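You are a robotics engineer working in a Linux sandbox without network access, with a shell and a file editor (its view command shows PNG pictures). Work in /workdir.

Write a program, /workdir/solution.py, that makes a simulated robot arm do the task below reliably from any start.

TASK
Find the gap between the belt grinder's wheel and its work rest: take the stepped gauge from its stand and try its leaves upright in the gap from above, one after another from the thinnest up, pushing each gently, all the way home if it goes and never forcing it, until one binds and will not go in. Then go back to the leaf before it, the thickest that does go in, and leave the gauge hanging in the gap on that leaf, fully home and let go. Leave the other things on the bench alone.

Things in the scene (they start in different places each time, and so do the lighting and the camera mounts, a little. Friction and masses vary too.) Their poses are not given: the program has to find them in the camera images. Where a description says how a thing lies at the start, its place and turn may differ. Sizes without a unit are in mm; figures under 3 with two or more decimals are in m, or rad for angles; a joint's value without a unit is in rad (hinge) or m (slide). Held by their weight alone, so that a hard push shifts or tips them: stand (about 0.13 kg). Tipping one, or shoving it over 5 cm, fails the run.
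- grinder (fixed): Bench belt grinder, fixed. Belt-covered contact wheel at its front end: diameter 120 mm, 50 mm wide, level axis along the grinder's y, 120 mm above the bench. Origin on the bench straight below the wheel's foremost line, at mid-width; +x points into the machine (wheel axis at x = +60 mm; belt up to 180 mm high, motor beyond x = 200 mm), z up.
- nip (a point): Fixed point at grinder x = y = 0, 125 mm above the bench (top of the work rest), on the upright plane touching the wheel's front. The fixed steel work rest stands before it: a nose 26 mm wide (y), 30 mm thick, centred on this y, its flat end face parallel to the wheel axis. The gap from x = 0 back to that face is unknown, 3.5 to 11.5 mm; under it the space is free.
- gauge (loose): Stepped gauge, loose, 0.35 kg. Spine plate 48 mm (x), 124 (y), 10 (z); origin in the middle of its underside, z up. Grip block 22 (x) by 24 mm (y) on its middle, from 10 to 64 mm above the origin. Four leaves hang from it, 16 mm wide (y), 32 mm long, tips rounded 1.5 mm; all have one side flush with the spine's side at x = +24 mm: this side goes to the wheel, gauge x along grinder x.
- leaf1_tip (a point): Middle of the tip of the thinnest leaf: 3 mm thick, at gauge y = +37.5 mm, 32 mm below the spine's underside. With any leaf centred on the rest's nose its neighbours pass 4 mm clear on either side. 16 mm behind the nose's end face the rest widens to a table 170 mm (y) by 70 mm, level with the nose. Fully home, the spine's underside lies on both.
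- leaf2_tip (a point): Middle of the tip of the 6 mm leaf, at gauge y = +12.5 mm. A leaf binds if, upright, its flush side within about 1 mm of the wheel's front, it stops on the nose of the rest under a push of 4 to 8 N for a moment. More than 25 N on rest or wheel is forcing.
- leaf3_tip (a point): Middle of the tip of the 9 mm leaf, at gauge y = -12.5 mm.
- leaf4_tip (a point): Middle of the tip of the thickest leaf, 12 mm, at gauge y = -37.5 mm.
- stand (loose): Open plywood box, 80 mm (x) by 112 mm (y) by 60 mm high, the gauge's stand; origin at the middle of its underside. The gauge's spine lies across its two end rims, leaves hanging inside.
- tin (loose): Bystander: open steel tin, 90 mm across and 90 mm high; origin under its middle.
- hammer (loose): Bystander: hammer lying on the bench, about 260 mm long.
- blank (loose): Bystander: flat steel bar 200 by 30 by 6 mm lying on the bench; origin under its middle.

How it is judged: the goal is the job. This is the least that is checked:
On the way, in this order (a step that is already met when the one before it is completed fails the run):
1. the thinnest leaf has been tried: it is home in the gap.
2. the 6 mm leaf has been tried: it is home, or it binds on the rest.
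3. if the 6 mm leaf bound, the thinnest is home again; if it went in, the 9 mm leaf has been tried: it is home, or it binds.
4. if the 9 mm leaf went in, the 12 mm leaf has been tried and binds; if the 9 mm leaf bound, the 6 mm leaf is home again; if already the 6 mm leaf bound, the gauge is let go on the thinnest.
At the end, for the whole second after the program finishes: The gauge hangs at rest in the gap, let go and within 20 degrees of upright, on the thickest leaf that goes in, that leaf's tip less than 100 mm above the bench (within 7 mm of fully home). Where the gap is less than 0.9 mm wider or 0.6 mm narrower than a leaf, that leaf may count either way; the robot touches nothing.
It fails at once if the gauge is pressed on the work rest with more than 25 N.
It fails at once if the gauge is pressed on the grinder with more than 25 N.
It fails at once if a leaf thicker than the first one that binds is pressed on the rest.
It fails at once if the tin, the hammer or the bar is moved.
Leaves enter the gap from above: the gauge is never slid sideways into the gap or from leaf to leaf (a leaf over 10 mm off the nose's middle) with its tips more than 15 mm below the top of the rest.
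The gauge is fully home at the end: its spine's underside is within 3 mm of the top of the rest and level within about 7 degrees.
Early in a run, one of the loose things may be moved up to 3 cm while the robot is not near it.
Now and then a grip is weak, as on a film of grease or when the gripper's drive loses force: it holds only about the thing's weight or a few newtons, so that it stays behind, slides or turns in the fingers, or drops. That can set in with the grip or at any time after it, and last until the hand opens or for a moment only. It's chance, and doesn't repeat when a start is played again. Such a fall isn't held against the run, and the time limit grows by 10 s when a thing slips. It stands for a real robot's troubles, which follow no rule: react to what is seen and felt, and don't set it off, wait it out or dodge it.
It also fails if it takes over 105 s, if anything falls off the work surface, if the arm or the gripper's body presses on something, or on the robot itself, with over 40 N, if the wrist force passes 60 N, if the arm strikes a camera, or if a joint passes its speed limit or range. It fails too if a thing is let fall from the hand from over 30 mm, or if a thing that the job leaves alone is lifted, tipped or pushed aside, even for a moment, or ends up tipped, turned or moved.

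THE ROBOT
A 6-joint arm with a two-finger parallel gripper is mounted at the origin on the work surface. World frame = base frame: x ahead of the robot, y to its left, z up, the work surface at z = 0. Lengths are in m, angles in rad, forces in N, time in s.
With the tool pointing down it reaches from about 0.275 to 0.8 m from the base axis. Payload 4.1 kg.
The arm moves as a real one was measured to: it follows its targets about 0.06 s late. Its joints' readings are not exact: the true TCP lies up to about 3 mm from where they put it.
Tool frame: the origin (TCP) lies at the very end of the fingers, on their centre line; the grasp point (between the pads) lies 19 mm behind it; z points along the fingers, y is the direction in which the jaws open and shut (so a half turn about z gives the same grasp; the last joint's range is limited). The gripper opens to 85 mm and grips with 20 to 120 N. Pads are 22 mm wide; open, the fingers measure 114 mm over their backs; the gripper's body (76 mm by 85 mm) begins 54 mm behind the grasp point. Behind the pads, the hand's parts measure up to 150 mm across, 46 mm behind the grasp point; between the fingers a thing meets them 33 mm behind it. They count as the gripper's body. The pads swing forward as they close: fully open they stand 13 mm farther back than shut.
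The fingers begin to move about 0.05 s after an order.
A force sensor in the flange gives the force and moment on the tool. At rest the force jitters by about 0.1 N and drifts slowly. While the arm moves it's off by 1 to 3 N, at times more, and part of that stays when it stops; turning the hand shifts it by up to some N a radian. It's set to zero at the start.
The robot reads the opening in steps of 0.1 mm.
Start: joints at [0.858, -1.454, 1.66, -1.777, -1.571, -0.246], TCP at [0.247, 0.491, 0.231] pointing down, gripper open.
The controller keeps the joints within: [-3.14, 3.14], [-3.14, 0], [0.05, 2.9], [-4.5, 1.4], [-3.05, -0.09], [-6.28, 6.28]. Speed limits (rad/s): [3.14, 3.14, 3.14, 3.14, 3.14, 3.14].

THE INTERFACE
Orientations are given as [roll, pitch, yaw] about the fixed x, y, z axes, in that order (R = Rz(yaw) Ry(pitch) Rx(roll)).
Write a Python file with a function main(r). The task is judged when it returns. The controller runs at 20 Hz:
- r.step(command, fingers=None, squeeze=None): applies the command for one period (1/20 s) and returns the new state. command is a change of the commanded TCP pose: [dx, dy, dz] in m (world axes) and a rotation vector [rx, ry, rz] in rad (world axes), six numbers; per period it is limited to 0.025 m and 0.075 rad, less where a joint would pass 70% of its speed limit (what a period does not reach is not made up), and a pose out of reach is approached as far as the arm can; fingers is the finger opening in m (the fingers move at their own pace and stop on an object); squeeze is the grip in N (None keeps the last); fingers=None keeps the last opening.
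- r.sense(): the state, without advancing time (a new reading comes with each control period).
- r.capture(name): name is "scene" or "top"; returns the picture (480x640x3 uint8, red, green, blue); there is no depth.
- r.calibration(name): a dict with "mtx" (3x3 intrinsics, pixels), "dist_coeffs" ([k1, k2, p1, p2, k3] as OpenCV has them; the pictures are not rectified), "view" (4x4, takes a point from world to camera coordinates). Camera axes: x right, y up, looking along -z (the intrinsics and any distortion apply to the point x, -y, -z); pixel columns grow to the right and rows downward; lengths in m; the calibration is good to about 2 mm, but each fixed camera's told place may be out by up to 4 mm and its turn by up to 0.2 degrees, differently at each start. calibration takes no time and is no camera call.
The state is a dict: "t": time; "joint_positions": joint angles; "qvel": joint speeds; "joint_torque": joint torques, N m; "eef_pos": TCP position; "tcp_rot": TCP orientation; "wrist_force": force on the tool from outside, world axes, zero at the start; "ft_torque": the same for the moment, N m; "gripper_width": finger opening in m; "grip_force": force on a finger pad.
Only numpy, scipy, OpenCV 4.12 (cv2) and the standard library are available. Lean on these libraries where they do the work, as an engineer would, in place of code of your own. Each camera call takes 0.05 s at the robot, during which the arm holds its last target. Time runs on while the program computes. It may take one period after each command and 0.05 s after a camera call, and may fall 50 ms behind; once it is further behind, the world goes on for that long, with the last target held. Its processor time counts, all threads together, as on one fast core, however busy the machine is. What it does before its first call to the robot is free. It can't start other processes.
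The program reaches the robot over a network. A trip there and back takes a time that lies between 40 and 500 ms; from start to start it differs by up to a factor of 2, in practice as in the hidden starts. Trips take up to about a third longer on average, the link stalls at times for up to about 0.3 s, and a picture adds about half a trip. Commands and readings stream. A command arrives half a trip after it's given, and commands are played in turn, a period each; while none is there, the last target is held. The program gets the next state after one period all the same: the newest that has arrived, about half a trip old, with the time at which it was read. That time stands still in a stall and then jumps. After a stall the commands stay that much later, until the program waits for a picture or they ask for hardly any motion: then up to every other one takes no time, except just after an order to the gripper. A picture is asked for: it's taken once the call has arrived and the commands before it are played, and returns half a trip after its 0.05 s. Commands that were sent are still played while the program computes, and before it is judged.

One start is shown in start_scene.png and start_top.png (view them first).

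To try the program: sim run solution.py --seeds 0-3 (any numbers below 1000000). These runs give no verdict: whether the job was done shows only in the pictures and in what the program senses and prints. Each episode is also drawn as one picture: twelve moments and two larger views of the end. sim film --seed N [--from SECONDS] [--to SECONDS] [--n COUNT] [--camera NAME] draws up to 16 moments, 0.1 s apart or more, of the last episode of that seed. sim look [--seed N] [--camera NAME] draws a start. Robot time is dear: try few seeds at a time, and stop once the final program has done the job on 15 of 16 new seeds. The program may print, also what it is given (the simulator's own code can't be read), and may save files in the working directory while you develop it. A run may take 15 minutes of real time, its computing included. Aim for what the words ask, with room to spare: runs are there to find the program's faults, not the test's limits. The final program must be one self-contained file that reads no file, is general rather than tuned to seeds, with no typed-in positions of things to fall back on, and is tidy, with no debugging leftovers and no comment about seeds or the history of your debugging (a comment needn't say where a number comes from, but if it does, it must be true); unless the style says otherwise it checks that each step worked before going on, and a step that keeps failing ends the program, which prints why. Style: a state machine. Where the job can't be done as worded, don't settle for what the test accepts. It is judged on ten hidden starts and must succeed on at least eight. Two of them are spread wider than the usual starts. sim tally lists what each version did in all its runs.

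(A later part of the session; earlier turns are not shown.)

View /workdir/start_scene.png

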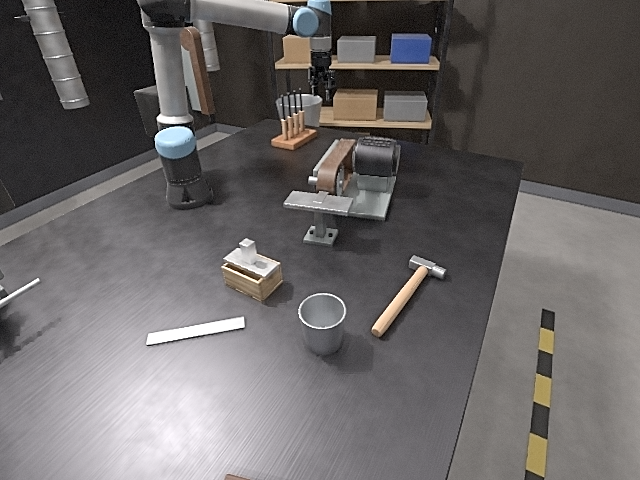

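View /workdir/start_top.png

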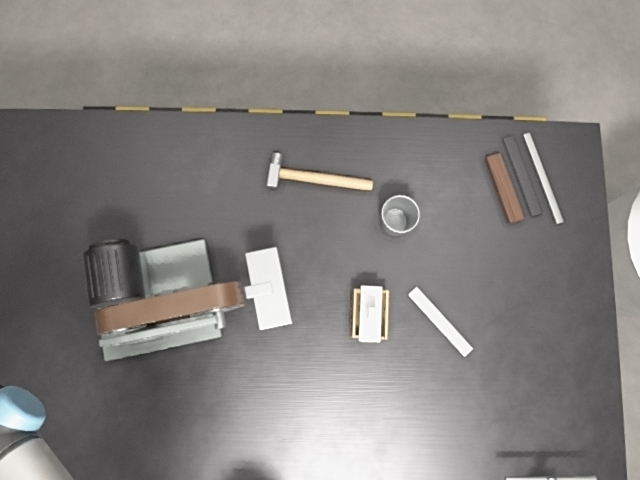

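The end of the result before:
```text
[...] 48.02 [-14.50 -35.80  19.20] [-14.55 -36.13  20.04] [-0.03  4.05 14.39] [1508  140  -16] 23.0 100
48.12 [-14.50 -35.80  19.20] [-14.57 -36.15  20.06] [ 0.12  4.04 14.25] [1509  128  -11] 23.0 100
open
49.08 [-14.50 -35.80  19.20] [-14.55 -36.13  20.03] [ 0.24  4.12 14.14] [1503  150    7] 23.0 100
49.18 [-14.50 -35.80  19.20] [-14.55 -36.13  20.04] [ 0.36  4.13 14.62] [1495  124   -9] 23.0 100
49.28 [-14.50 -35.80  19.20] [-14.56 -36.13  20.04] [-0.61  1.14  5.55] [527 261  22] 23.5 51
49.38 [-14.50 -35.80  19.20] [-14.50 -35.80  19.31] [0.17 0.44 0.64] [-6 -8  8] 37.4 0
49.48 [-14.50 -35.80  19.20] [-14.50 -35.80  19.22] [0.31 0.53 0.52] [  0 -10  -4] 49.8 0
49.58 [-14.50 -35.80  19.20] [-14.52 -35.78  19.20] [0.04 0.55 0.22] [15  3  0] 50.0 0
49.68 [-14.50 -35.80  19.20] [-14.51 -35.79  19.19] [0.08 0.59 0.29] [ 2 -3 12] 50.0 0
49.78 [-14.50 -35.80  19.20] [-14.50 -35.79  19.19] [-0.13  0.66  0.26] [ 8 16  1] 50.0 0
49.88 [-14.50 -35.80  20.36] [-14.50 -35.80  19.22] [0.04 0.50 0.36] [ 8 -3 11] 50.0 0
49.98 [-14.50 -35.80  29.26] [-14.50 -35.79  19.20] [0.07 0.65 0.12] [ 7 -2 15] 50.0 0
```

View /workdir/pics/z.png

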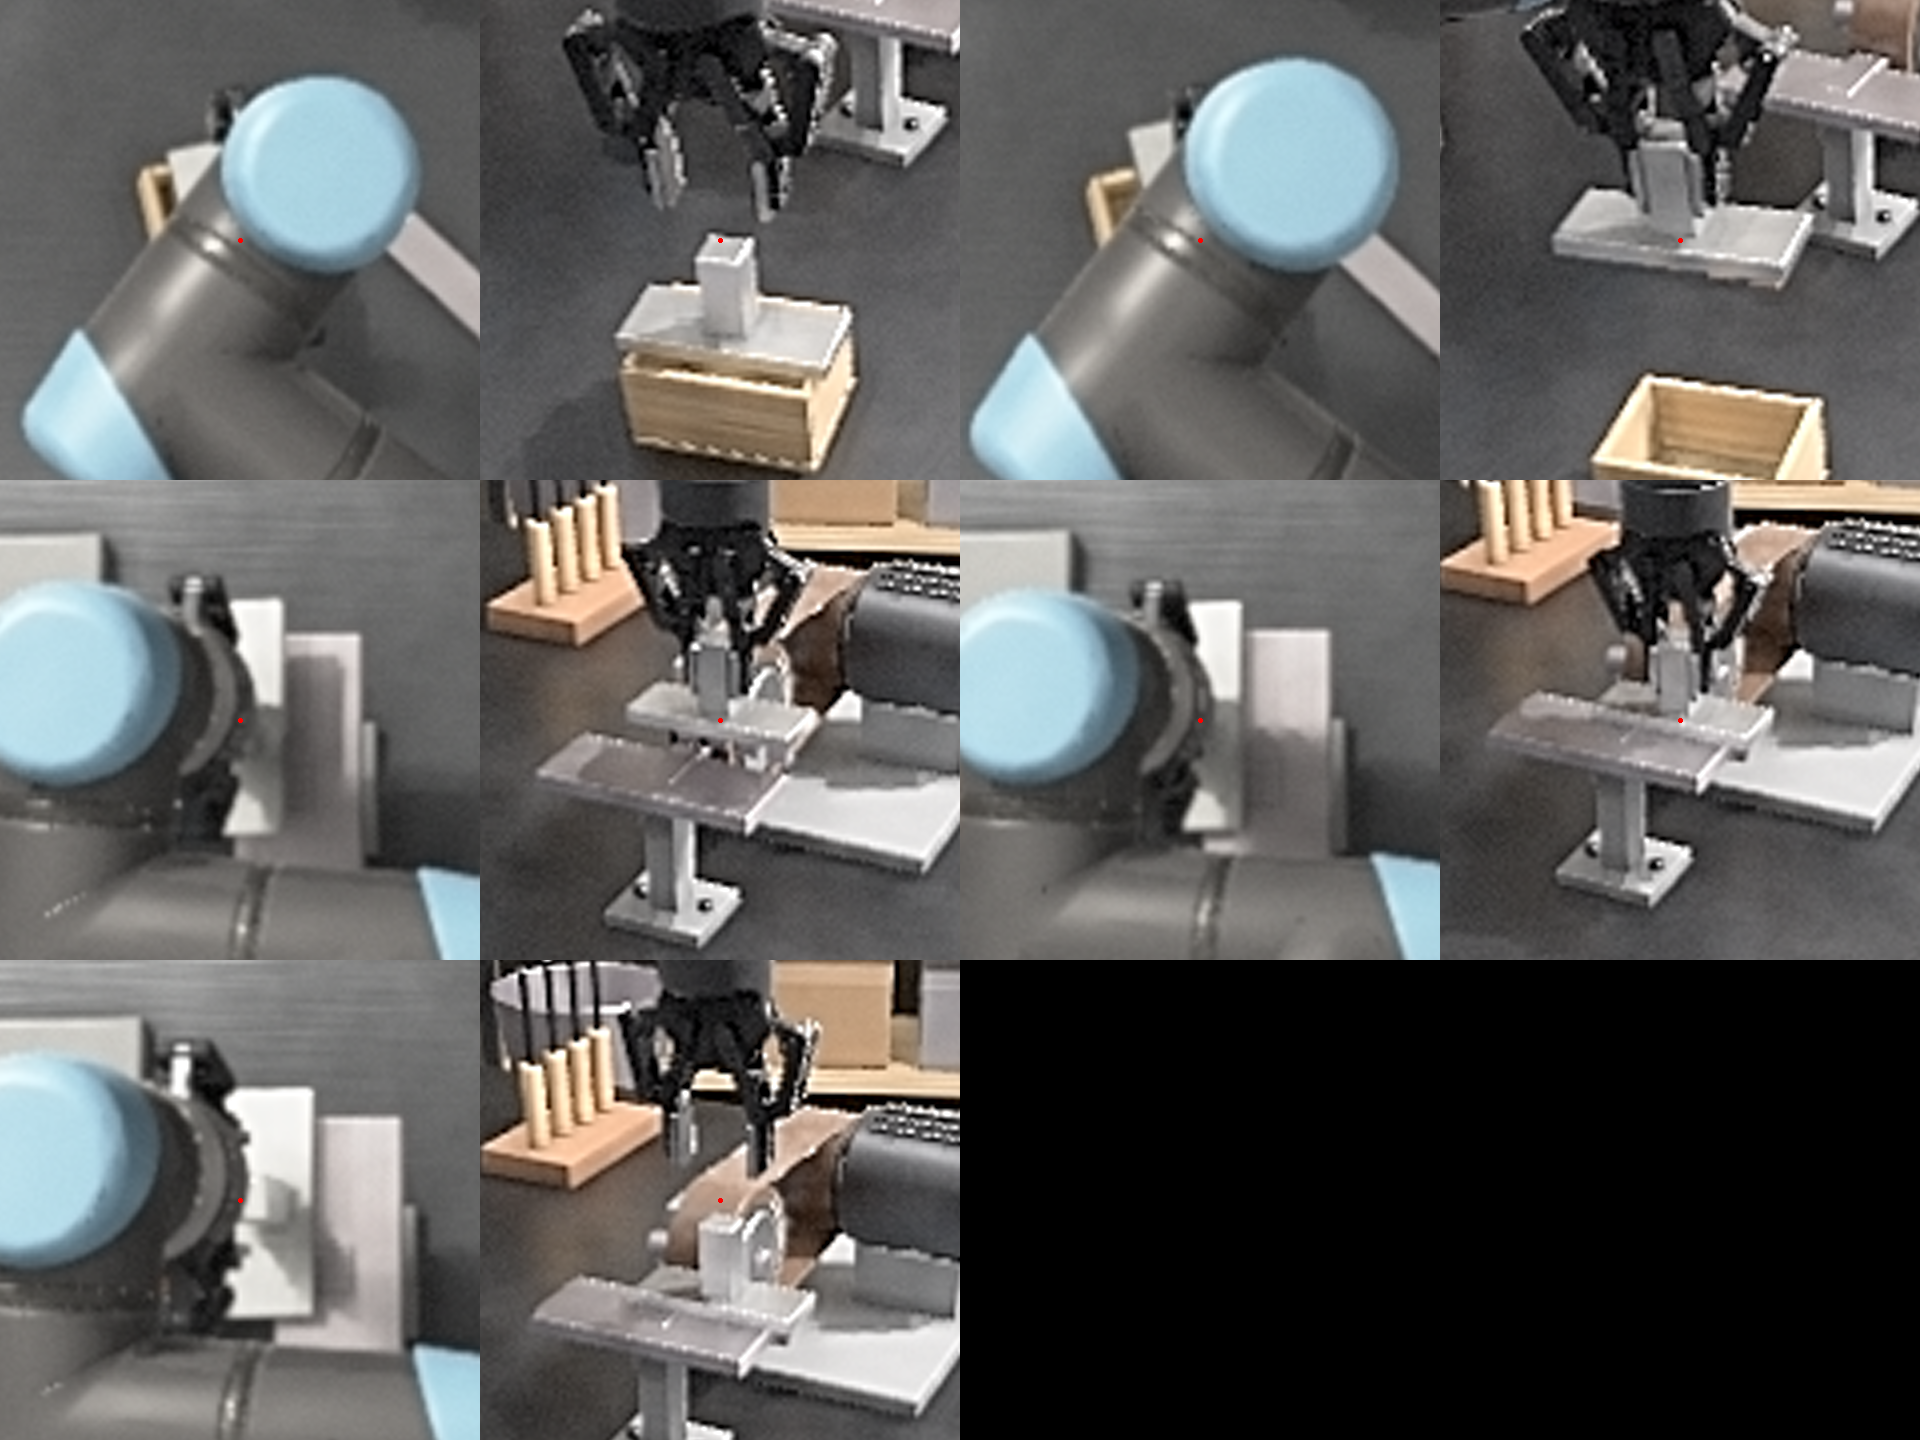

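```bash
cd /workdir; cat > dev/vision2.py <<'E'


def picture_shift(view, T, boxes, screens=()):
    """How far across the line of sight (a world vector) the boxes appear from pose T."""
    outline = Outline(view, T, boxes, screens)
    across = null_space([T[:3, 3] - view.eye]) * MM
    best = brute(lambda p: -outline.score(pose(across @ p) @ T), [slice(-12, 13, 2)] * 2)
    return across @ best


def comb_contrast(view, T):
    """How plainly the row of leaves shows, in grey levels, if the gauge is at pose T."""
    def comb(shift):
        columns = [view.colours(apply(T, grid([FLUSH_SIDE], LEAF_Y + (y + shift) * MM,
                                              np.linspace(-27, -7, 6) * MM))).reshape(4, -1, 3)
                   for y in (-12.5, 0, 12.5)]
        steps = np.concatenate([columns[1] - columns[0], columns[1] - columns[2]])
        low, high = np.percentile(steps, [25, 75], axis=(0, 1))
        return max(low.max(), -high.min(), 0)

    return max(comb(shift) for shift in range(-6, 7, 2))


# --------------------------------------------------------------------- arm

PERIOD = 0.05
SENSOR_TO_TCP = 0.255           # lever of a sideways force at the TCP about the force sensor


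class Arm:
    """Keeps the commanded TCP pose and moves it, freely or by feel."""

    def __init__(self, robot):
        self.robot = robot
        self.state = robot.sense()
        self.target = pose(self.state["eef_pos"], *self.state["tcp_rot"][::-1])
        self.lag = 0.65         # from a command to the reading of its effect; see time_link
        self.tare_wrench = np.zeros(6)
        self.sag = np.zeros(3)

    def look(self, camera):
        view = View(self.robot.capture(camera), self.robot.calibration(camera))
        self.state = self.robot.sense()
        return view

    def time_link(self):
        """Set the lag from the time a picture takes: a period and one and a half trips."""
        start = self.robot.sense()["t"]
        self.look("scene")
        self.lag = (self.state["t"] - start - PERIOD) / 1.5 + 0.12

    def step(self, target=None, **gripper):
        target = self.target if target is None else target
        turn = Rotation.from_matrix(target[:3, :3] @ self.target[:3, :3].T).as_rotvec()
        self.state = self.robot.step(np.r_[target[:3, 3] - self.target[:3, 3], turn], **gripper)
        self.target = target

    def wait(self, seconds):
        end = self.state["t"] + seconds
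        while self.state["t"] < end:
            self.step()

    def settle(self):
        """Wait until the readings show the arm at rest after its last command."""
        self.wait(self.lag)
        for _ in range(20):
            if np.abs(self.state["qvel"]).max() < 0.004:
                break
            self.step()

    def move(self, goal, speed=0.45, acceleration=1.2):
        """Go to goal along a straight line, starting and stopping smoothly."""
        start = self.target
        shift = goal[:3, 3] - start[:3, 3]
        turn = Rotation.from_matrix(goal[:3, :3] @ start[:3, :3].T).as_rotvec()
        distance, angle = np.linalg.norm(shift), np.linalg.norm(turn)
        duration = np.pi / 2 * max(distance / speed, np.sqrt(2 * distance / acceleration),
                                   angle / 1.1, np.sqrt(2 * angle / 5))
        for phase in np.linspace(0, np.pi, int(duration / PERIOD) + 2)[1:]:
            share = (1 - np.cos(phase)) / 2
            T = pose(start[:3, 3] + share * shift)
            T[:3, :3] = Rotation.from_rotvec(share * turn).as_matrix() @ start[:3, :3]
            self.step(T)

    def shift(self, offset, **pace):
        self.move(pose(offset) @ self.target, **pace)

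    def set_fingers(self, opening):
        """Order an opening and wait until the fingers have stopped."""
        self.step(fingers=opening, squeeze=SQUEEZE)
        self.wait(self.lag + 0.1)
        for _ in range(12):
            before = self.state["gripper_width"]
            self.wait(0.09)
            width = self.state["gripper_width"]
            stopped = abs(width - opening) < MM or (width > opening and self.state["grip_force"] > 1)
            if stopped and abs(width - before) < 0.2 * MM:
                break

    def wrench(self, readings=1):
        """Force and moment since the last tare, averaged over some readings."""
        samples = []
        for i in range(readings):
            if i:
                self.step()
            samples.append(np.r_[self.state["wrist_force"], self.state["ft_torque"]])
        return np.mean(samples, axis=0) - self.tare_wrench

    def tare(self):
        """Come to rest, touching nothing, and take the load and the arm's sag as zero."""
        self.settle()
        self.tare_wrench = self.tare_wrench + self.wrench(3)
        self.sag = self.state["eef_pos"] - self.target[:3, 3]

    @property
    def position(self):
        """The TCP as last read, in terms of the command that would put it there."""
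        return self.state["eef_pos"] - self.sag

    def side_force(self, below_tcp=0.0):
        """Level force at a point below the TCP, from the moment, which is the quieter signal."""
        return np.cross(Z, self.wrench()[3:]) / (SENSOR_TO_TCP + below_tcp)

    def creep(self, direction, speed, lead):
        """Advance one period, at most lead beyond the last reading.

        The lead bounds the force of a contact that has not been reported yet,
        however late the readings are."""
        ahead = (self.target[:3, 3] - self.position) @ direction
        self.step(pose(direction * np.clip(lead - ahead, 0, speed * PERIOD)) @ self.target)

    def touch(self, direction, reach, speed, lead, below_tcp=0.0):
        """Feel along a level direction: (TCP where contact began or None, whether it is firm)."""
        self.tare()
        start, contact = self.position, []
        for _ in range(int(4 * reach / speed / PERIOD) + 40):
            self.creep(direction, speed, lead)
            travel = (self.position - start) @ direction
            force = -self.side_force(below_tcp) @ direction
            contact = contact + [(force, travel)] if force > 0.2 else []
            if force > 1.8 and len(contact) > 1 and force - contact[0][0] > 0.5:
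                return start + direction * np.polyfit(*np.transpose(contact), 1)[1], True
            if contact and travel - contact[0][1] > 1.2 * MM:
                return start + direction * travel, False
            if travel > reach:
                break
        return None, False
E
cat > dev/job.py <<'E'


# --------------------------------------------------------------------- job

HAND_DOWN = pose(roll=np.pi)
GRIP = pose((2 * MM, 0, 20 * MM)) @ HAND_DOWN   # TCP in the gauge frame, over its centre of mass
TIP_BELOW_TCP = GRIP[2, 3] + LEAF_LENGTH
FINGERS = [box((-9, 13), y, (20, 90)) for y in ((-27, -12), (12, 27))]
PAD_HALF_WIDTH = 11 * MM
FINGERTIP_THICKNESS = 11.8 * MM
FINGERTIP_DEPTH = 8 * MM        # below the table's top while feeling for its edges
OPENING = 55 * MM
SQUEEZE = 100

CAMERA_ERROR = 11 * MM
CARRY_HEIGHT = 40 * MM          # of the leaves' tips above the rest
HOVER_HEIGHT = 8 * MM
WHEEL_CLEARANCE = 0.25 * MM
CONTACT_FORCE = 2.5
PUSH_FORCE = 6.0
PUSH_STIFFNESS = 22 / MM
ATTEMPTS = 4


class Abort(Exception):
    """The job cannot go on."""


def wheel_setback(tip_height):
    """How far beyond the wheel's front a leaf meets it, its tip this high above the rest."""
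    reach = WHEEL_RADIUS + TIP_RADIUS
    rise = max(REST_TOP + tip_height + TIP_RADIUS - WHEEL_AXIS_HEIGHT, 0)
    return reach - np.sqrt(reach ** 2 - rise ** 2)


class Job:
    def __init__(self, robot):
        self.arm = Arm(robot)
        self.leaf = 0
        self.final = False
        self.top = 0.0
        self.top_known = False
        self.wheel = None

    def run(self):
        state = self.survey
        while state:
            self.say(state.__name__)
            state = state()

    def say(self, text):
        print(f"{self.arm.state['t']:6.1f} s  {text}")

    def leaf_pose(self, x, tip_height):
        origin = (x - FLUSH_SIDE, -LEAF_Y[self.leaf], self.top + tip_height + LEAF_LENGTH)
        return self.rest @ pose(origin) @ GRIP

    def leaf_place(self, tcp):
        x, _, z = apply(np.linalg.inv(self.rest), tcp)
        return x - GRIP[0, 3] + FLUSH_SIDE, z - TIP_BELOW_TCP - self.top

    def survey(self):
        view = self.arm.look("top")
        self.arm.time_link()
        self.rest = find_rest(view)
        return self.feel_rest

    def feel_rest(self):
        arm = self.arm
        def hand(x, y, z):
            return self.rest @ pose((x, y, z), -np.pi / 2) @ HAND_DOWN
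        x, y, z = TABLE_BACK - FINGERTIP_THICKNESS, TABLE_END + PAD_HALF_WIDTH, -FINGERTIP_DEPTH
        seen = self.rest
        arm.step(fingers=0.0, squeeze=SQUEEZE)
        arm.move(hand(x + 30 * MM, y + CAMERA_ERROR, 0.11))
        arm.move(hand(x + 30 * MM, y + CAMERA_ERROR, z))
        tcp, firm = arm.touch(-self.rest[:3, 1], 2 * CAMERA_ERROR, 6 * MM, 1.6 * MM)
        self.rest = self.rest @ pose((apply(np.linalg.inv(self.rest), tcp)[1] - y) * Y)
        arm.move(hand(x + 30 * MM, y + 4 * MM, z))
        arm.move(hand(x - CAMERA_ERROR, y + 4 * MM, z))
        arm.move(hand(x - CAMERA_ERROR, y - 28 * MM, z))
        tcp, firm = arm.touch(self.rest[:3, 0], 2 * CAMERA_ERROR, 6 * MM, 1.6 * MM)
        self.rest = self.rest @ pose((apply(np.linalg.inv(self.rest), tcp)[0] - x) * X)
        self.top_error = self.rest[:3, 3] - seen[:3, 3]
        print(self.top_error / MM, arm.lag)
        arm.move(hand(x - 10 * MM, y - 28 * MM, 15 * MM))
        if DEVCAL:
            arm.move(hand(x + 30 * MM, -y - 5 * MM, 15 * MM))
            arm.move(hand(x + 30 * MM, -y - 7 * MM, z))
            tcp, firm = arm.touch(self.rest[:3, 1], 2 * CAMERA_ERROR, 6 * MM, 1.6 * MM)
            print('far end', (apply(np.linalg.inv(self.rest), tcp)[1] + y) / MM)
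            arm.move(hand(x + 30 * MM, -y - 15 * MM, 15 * MM))
        return self.find_gauge

    def find_gauge(self):
        arm = self.arm
        arm.move(self.rest @ pose((-0.04, 0.11, 0.09), -0.8) @ HAND_DOWN)
        G = pose(self.top_error) @ find_gauge_on_stand(arm.look("top"))
        if G[:3, 0] @ self.rest[:3, 0] < 0:
            G = G @ pose(yaw=np.pi)
        self.stand = G
        self.scene_error = picture_shift(arm.look("scene"), G, [SPINE, BLOCK, STAND])
        arm.move(pose(0.08 * Z) @ G @ GRIP)
        arm.step(fingers=OPENING)
        print(self.scene_error / MM, picture_shift(arm.look("scene"), G, [SPINE, BLOCK, STAND]) / MM)
        arm.move(G @ GRIP)
        arm.wait(0.1)
        arm.set_fingers(0)
        arm.move(pose(0.045 * Z) @ G @ GRIP)
        sight = G[:3, 3] - np.linalg.inv(arm.robot.calibration("scene")["view"])[:3, 3]
        S = pose((*G[:2, 3], REST_TOP + CARRY_HEIGHT + LEAF_LENGTH), np.arctan2(sight[1], sight[0]) - 0.45)
        arm.move(S @ GRIP)
        arm.wait(0.1)
        print('comb', comb_contrast(arm.look("scene"), pose(self.scene_error) @ S @ pose(yaw=np.pi)))
        self.x = GAP_RANGE[0] - 2 * MM
        arm.move(self.leaf_pose(self.x, CARRY_HEIGHT))
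        arm.wait(0.1)
        arm.look("scene")
        return self.feel_wheel

    def feel_wheel(self):
        arm = self.arm
        arm.move(self.leaf_pose(self.x, HOVER_HEIGHT), speed=0.08)
        tcp, firm = arm.touch(self.rest[:3, 0], 16 * MM, 4 * MM, 1.2 * MM, TIP_BELOW_TCP)
        if not firm:
            raise Abort("soft")
        self.wheel = self.leaf_place(tcp)[0] - wheel_setback(HOVER_HEIGHT)
        print('wheel', self.wheel / MM)
        self.x = self.wheel - WHEEL_CLEARANCE
        arm.move(self.leaf_pose(self.x, HOVER_HEIGHT))
        arm.move(self.leaf_pose(self.x, 3 * MM))
        return self.insert

    def insert(self):
        arm = self.arm
        margin = 3 * MM if self.top_known else 5 * MM
        while True:
            while arm.wrench()[2] < CONTACT_FORCE:
                h = self.leaf_place(arm.target[:3, 3])[1]
                rubbing = np.linalg.norm(arm.side_force(TIP_BELOW_TCP)) > 0.5
                if h < -LEAF_LENGTH - margin:
                    raise Abort("through")
                if -1.8 * MM < h < 0.5 * MM and self.leaf and not self.final:
                    arm.creep(-Z, 1.2 * MM, 0.35 * MM)
                elif margin - LEAF_LENGTH < h < (-8 * MM if rubbing else -2.5 * MM):
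                    arm.creep(-Z, 14 * MM, 4 * MM)
                else:
                    arm.creep(-Z, 2.6 * MM, 0.7 * MM)
            arm.settle()
            h = self.leaf_place(arm.position)[1]
            f = arm.wrench(3)[2]
            print('stop', h / MM, f)
            if f < CONTACT_FORCE:
                continue
            if h < margin - LEAF_LENGTH:
                self.top += h + LEAF_LENGTH
                self.top_known = True
                if self.final:
                    return self.release
                self.next = self.leaf + 1
                return self.withdraw
            for _ in range(8):
                if abs(f - PUSH_FORCE) < 1.2:
                    arm.wait(0.6)
                    f = arm.wrench(3)[2]
                    if abs(f - PUSH_FORCE) < 1.6:
                        print('binds', f, self.leaf_place(arm.position)[1] / MM)
                        self.next, self.final = self.leaf - 1, True
                        return self.withdraw
                arm.shift((f - PUSH_FORCE) / PUSH_STIFFNESS * Z)
                arm.settle()
                f = arm.wrench(3)[2]
                print(' push', f)

    def withdraw(self):
        self.arm.move(self.leaf_pose(self.x, HOVER_HEIGHT), speed=0.06)
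        self.arm.wait(0.1)
        self.arm.look("scene")
        self.leaf = self.next
        self.x += 0.5 * MM
        return self.feel_wheel

    def release(self):
        self.arm.move(self.leaf_pose(self.x, -LEAF_LENGTH))
        self.arm.set_fingers(OPENING)
        self.arm.shift(0.08 * Z)
        self.arm.look("scene")
        self.arm.look("top")


def main(r):
    Job(r).run()
E
cat > dev/logtail.py <<'E'

import pickle, sys, traceback
_main = main
class Tap:
    def __init__(s, r): s.r=r; s.log=[]; s.im=[]; s.job=None
    def ctx(s):
        f=sys._getframe(2); names=[]
        while f:
            o=f.f_locals.get('self')
            if isinstance(o,Job): s.job=o
            if isinstance(o,(Job,Arm)): names.append(f.f_code.co_name)
            f=f.f_back
        return '/'.join(names[::-1][1:-1])
    def sense(s): return s.r.sense()
    def calibration(s,n): return s.r.calibration(n)
    def step(s,c,**k):
        st=s.r.step(c,**k); t=s.ctx(); s.log.append((t,s.job.arm.target[:3,3]+c[:3],st)); return st
    def capture(s,n):
        im=s.r.capture(n); t=s.ctx(); s.im.append((t,n,im,s.r.calibration(n),s.job.arm.target.copy(),s.r.sense()['t'])); return im
def main(r):
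    np.set_printoptions(precision=2,suppress=True)
    t=Tap(r)
    try: _main(t)
    except Exception: traceback.print_exc(file=sys.stdout)
    finally:
        k='%08d'%(int(t.im[0][2].astype(np.int64).sum())%10**8); print('KEY',k)
        pickle.dump((t.log,t.im,{a:b for a,b in vars(t.job).items() if isinstance(b,(np.ndarray,float,int))}),open('data/k%s.pkl'%k,'wb'))
E
cat > dev/go.sh <<'E'
#!/bin/bash
# usage: go.sh program seeds tag
cd /workdir; sim run $1 --seeds $2 > dev/out_$3.txt
awk '/^seed [0-9]+:/{s=$2} /KEY/{sub(":","",s); print s,$2}' dev/out_$3.txt | while read s k; do mv data/k$k.pkl data/$3_$s.pkl; done
grep -v KEY dev/out_$3.txt | sed 's/(forces smoothed.*limit)//'
E
chmod +x dev/go.sh; sed -i 's/from scipy.ndimage import map_coordinates/from scipy.linalg import null_space/; s/import minimize/import brute, minimize/' dev/vision.py
(cat dev/vision.py dev/vision2.py dev/job.py dev/logtail.py; echo DEVCAL=1) > dev/a.py; dev/go.sh dev/a.py 0-2 a
```

```text
seed 0: ran (58.18 s, 0.69 s of it while the program computed)
  peaks : {'wrist_N': 24.39, 'joint_speed': 0.4}
  printed:
       0.0 s  survey
       0.7 s  feel_rest
    [-4.32 -3.97  0.  ] 0.34773333333333334
    far end 0.06182853847183645
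      13.2 s  find_gauge
    [-2.36  1.1   2.32] [-2.39  1.11  2.35]
    comb 0
      22.1 s  feel_wheel
    wheel 4.420812071570655
      25.2 s  insert
    stop -31.430493364447962 6.8969541758600545
      33.8 s  withdraw
      35.5 s  feel_wheel
    wheel 4.461905709901813
      37.5 s  insert
    stop -0.7464697752732619 2.842509379463766
     push 3.122513036429953
     push 3.737989569510043
     push 4.468219865747588
     push 4.922338790919399
    binds 5.001283385066294 -1.014176722567095
      44.1 s  withdraw
      44.9 s  feel_wheel
    wheel 4.537639378470757
      46.9 s  insert
    stop -31.98805462403456 7.378738519920891
      54.6 s  release
seed 1: ran (66.21 s, 0.85 s of it while the program computed)
  peaks : {'wrist_N': 26.2, 'joint_speed': 0.45}
  printed:
       0.0 s  survey
       0.4 s  feel_rest
    [ 2.52 -8.21  0.  ] 0.2478
    far end -0.06629194137416916
      11.4 s  find_gauge
    [ 2.08  0.26 -0.93] [ 1.87  0.41 -0.69]
    comb 0
      20.1 s  feel_wheel
    wheel 9.158227800194418
      24.0 s  insert
    stop -31.680592222995283 8.37752535443689
      30.6 s  withdraw
      32.0 s  feel_wheel
    wheel 9.139931826853868
      33.8 s  insert
    stop -32.046708137021675 8.045230346043123
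      40.9 s  withdraw
      42.4 s  feel_wheel
    wheel 9.099102691615473
      44.2 s  insert
    stop -4.8353679936701806 3.1039424960888997
     push 3.475573613844207
     push 3.633574424795315
     push 3.867231838170152
     push 4.29415122252377
     push 4.404653246762974
     push 4.34947035100413
     push 4.400925332607439
     push 4.330367937422546
    stop -5.470296114991335 4.42773267047997
     push 4.656449048607136
     push 4.751338841241131
     push 5.044021583231979
    binds 4.923647488232552 -5.639281798765216
      54.4 s  withdraw
      55.2 s  feel_wheel
    wheel 9.146267153461464
      57.1 s  insert
    stop -31.9681324815915 8.436040289321634
      63.1 s  release
seed 2: ran (60.1 s, 0.59 s of it while the program computed)
  peaks : {'wrist_N': 25.86, 'joint_speed': 0.45}
  printed:
       0.0 s  survey
       0.5 s  feel_rest
    [-5.88 -2.94  0.  ] 0.27
    far end -0.05412492539760838
      11.8 s  find_gauge
    [1.62 1.81 0.77] [1.53 1.72 0.73]
    comb 0
      19.5 s  feel_wheel
    wheel 6.613473638453403
      22.9 s  insert
    stop -31.622720703298175 8.351252580817928
      29.8 s  withdraw
      31.4 s  feel_wheel
    wheel 6.554262835617684
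      33.3 s  insert
    stop -32.0432304728816 9.235538594813512
      40.6 s  withdraw
      42.1 s  feel_wheel
    wheel 6.432864553401217
      44.0 s  insert
    stop -0.06814179067787807 3.9794397123444183
     push 4.740134511921664
     push 5.100342141495484
    binds 5.044565175099166 -0.12490044396712419
      48.0 s  withdraw
      48.6 s  feel_wheel
    wheel 6.551854943831363
      50.5 s  insert
    stop -31.986292022512018 8.986250195277565
      56.9 s  release
seed 0 drawn, picture: /workdir/pics/film_20_0.png
seed 1 drawn, picture: /workdir/pics/film_20_1.png
seed 2 drawn, picture: /workdir/pics/film_20_2.png
3 run
```

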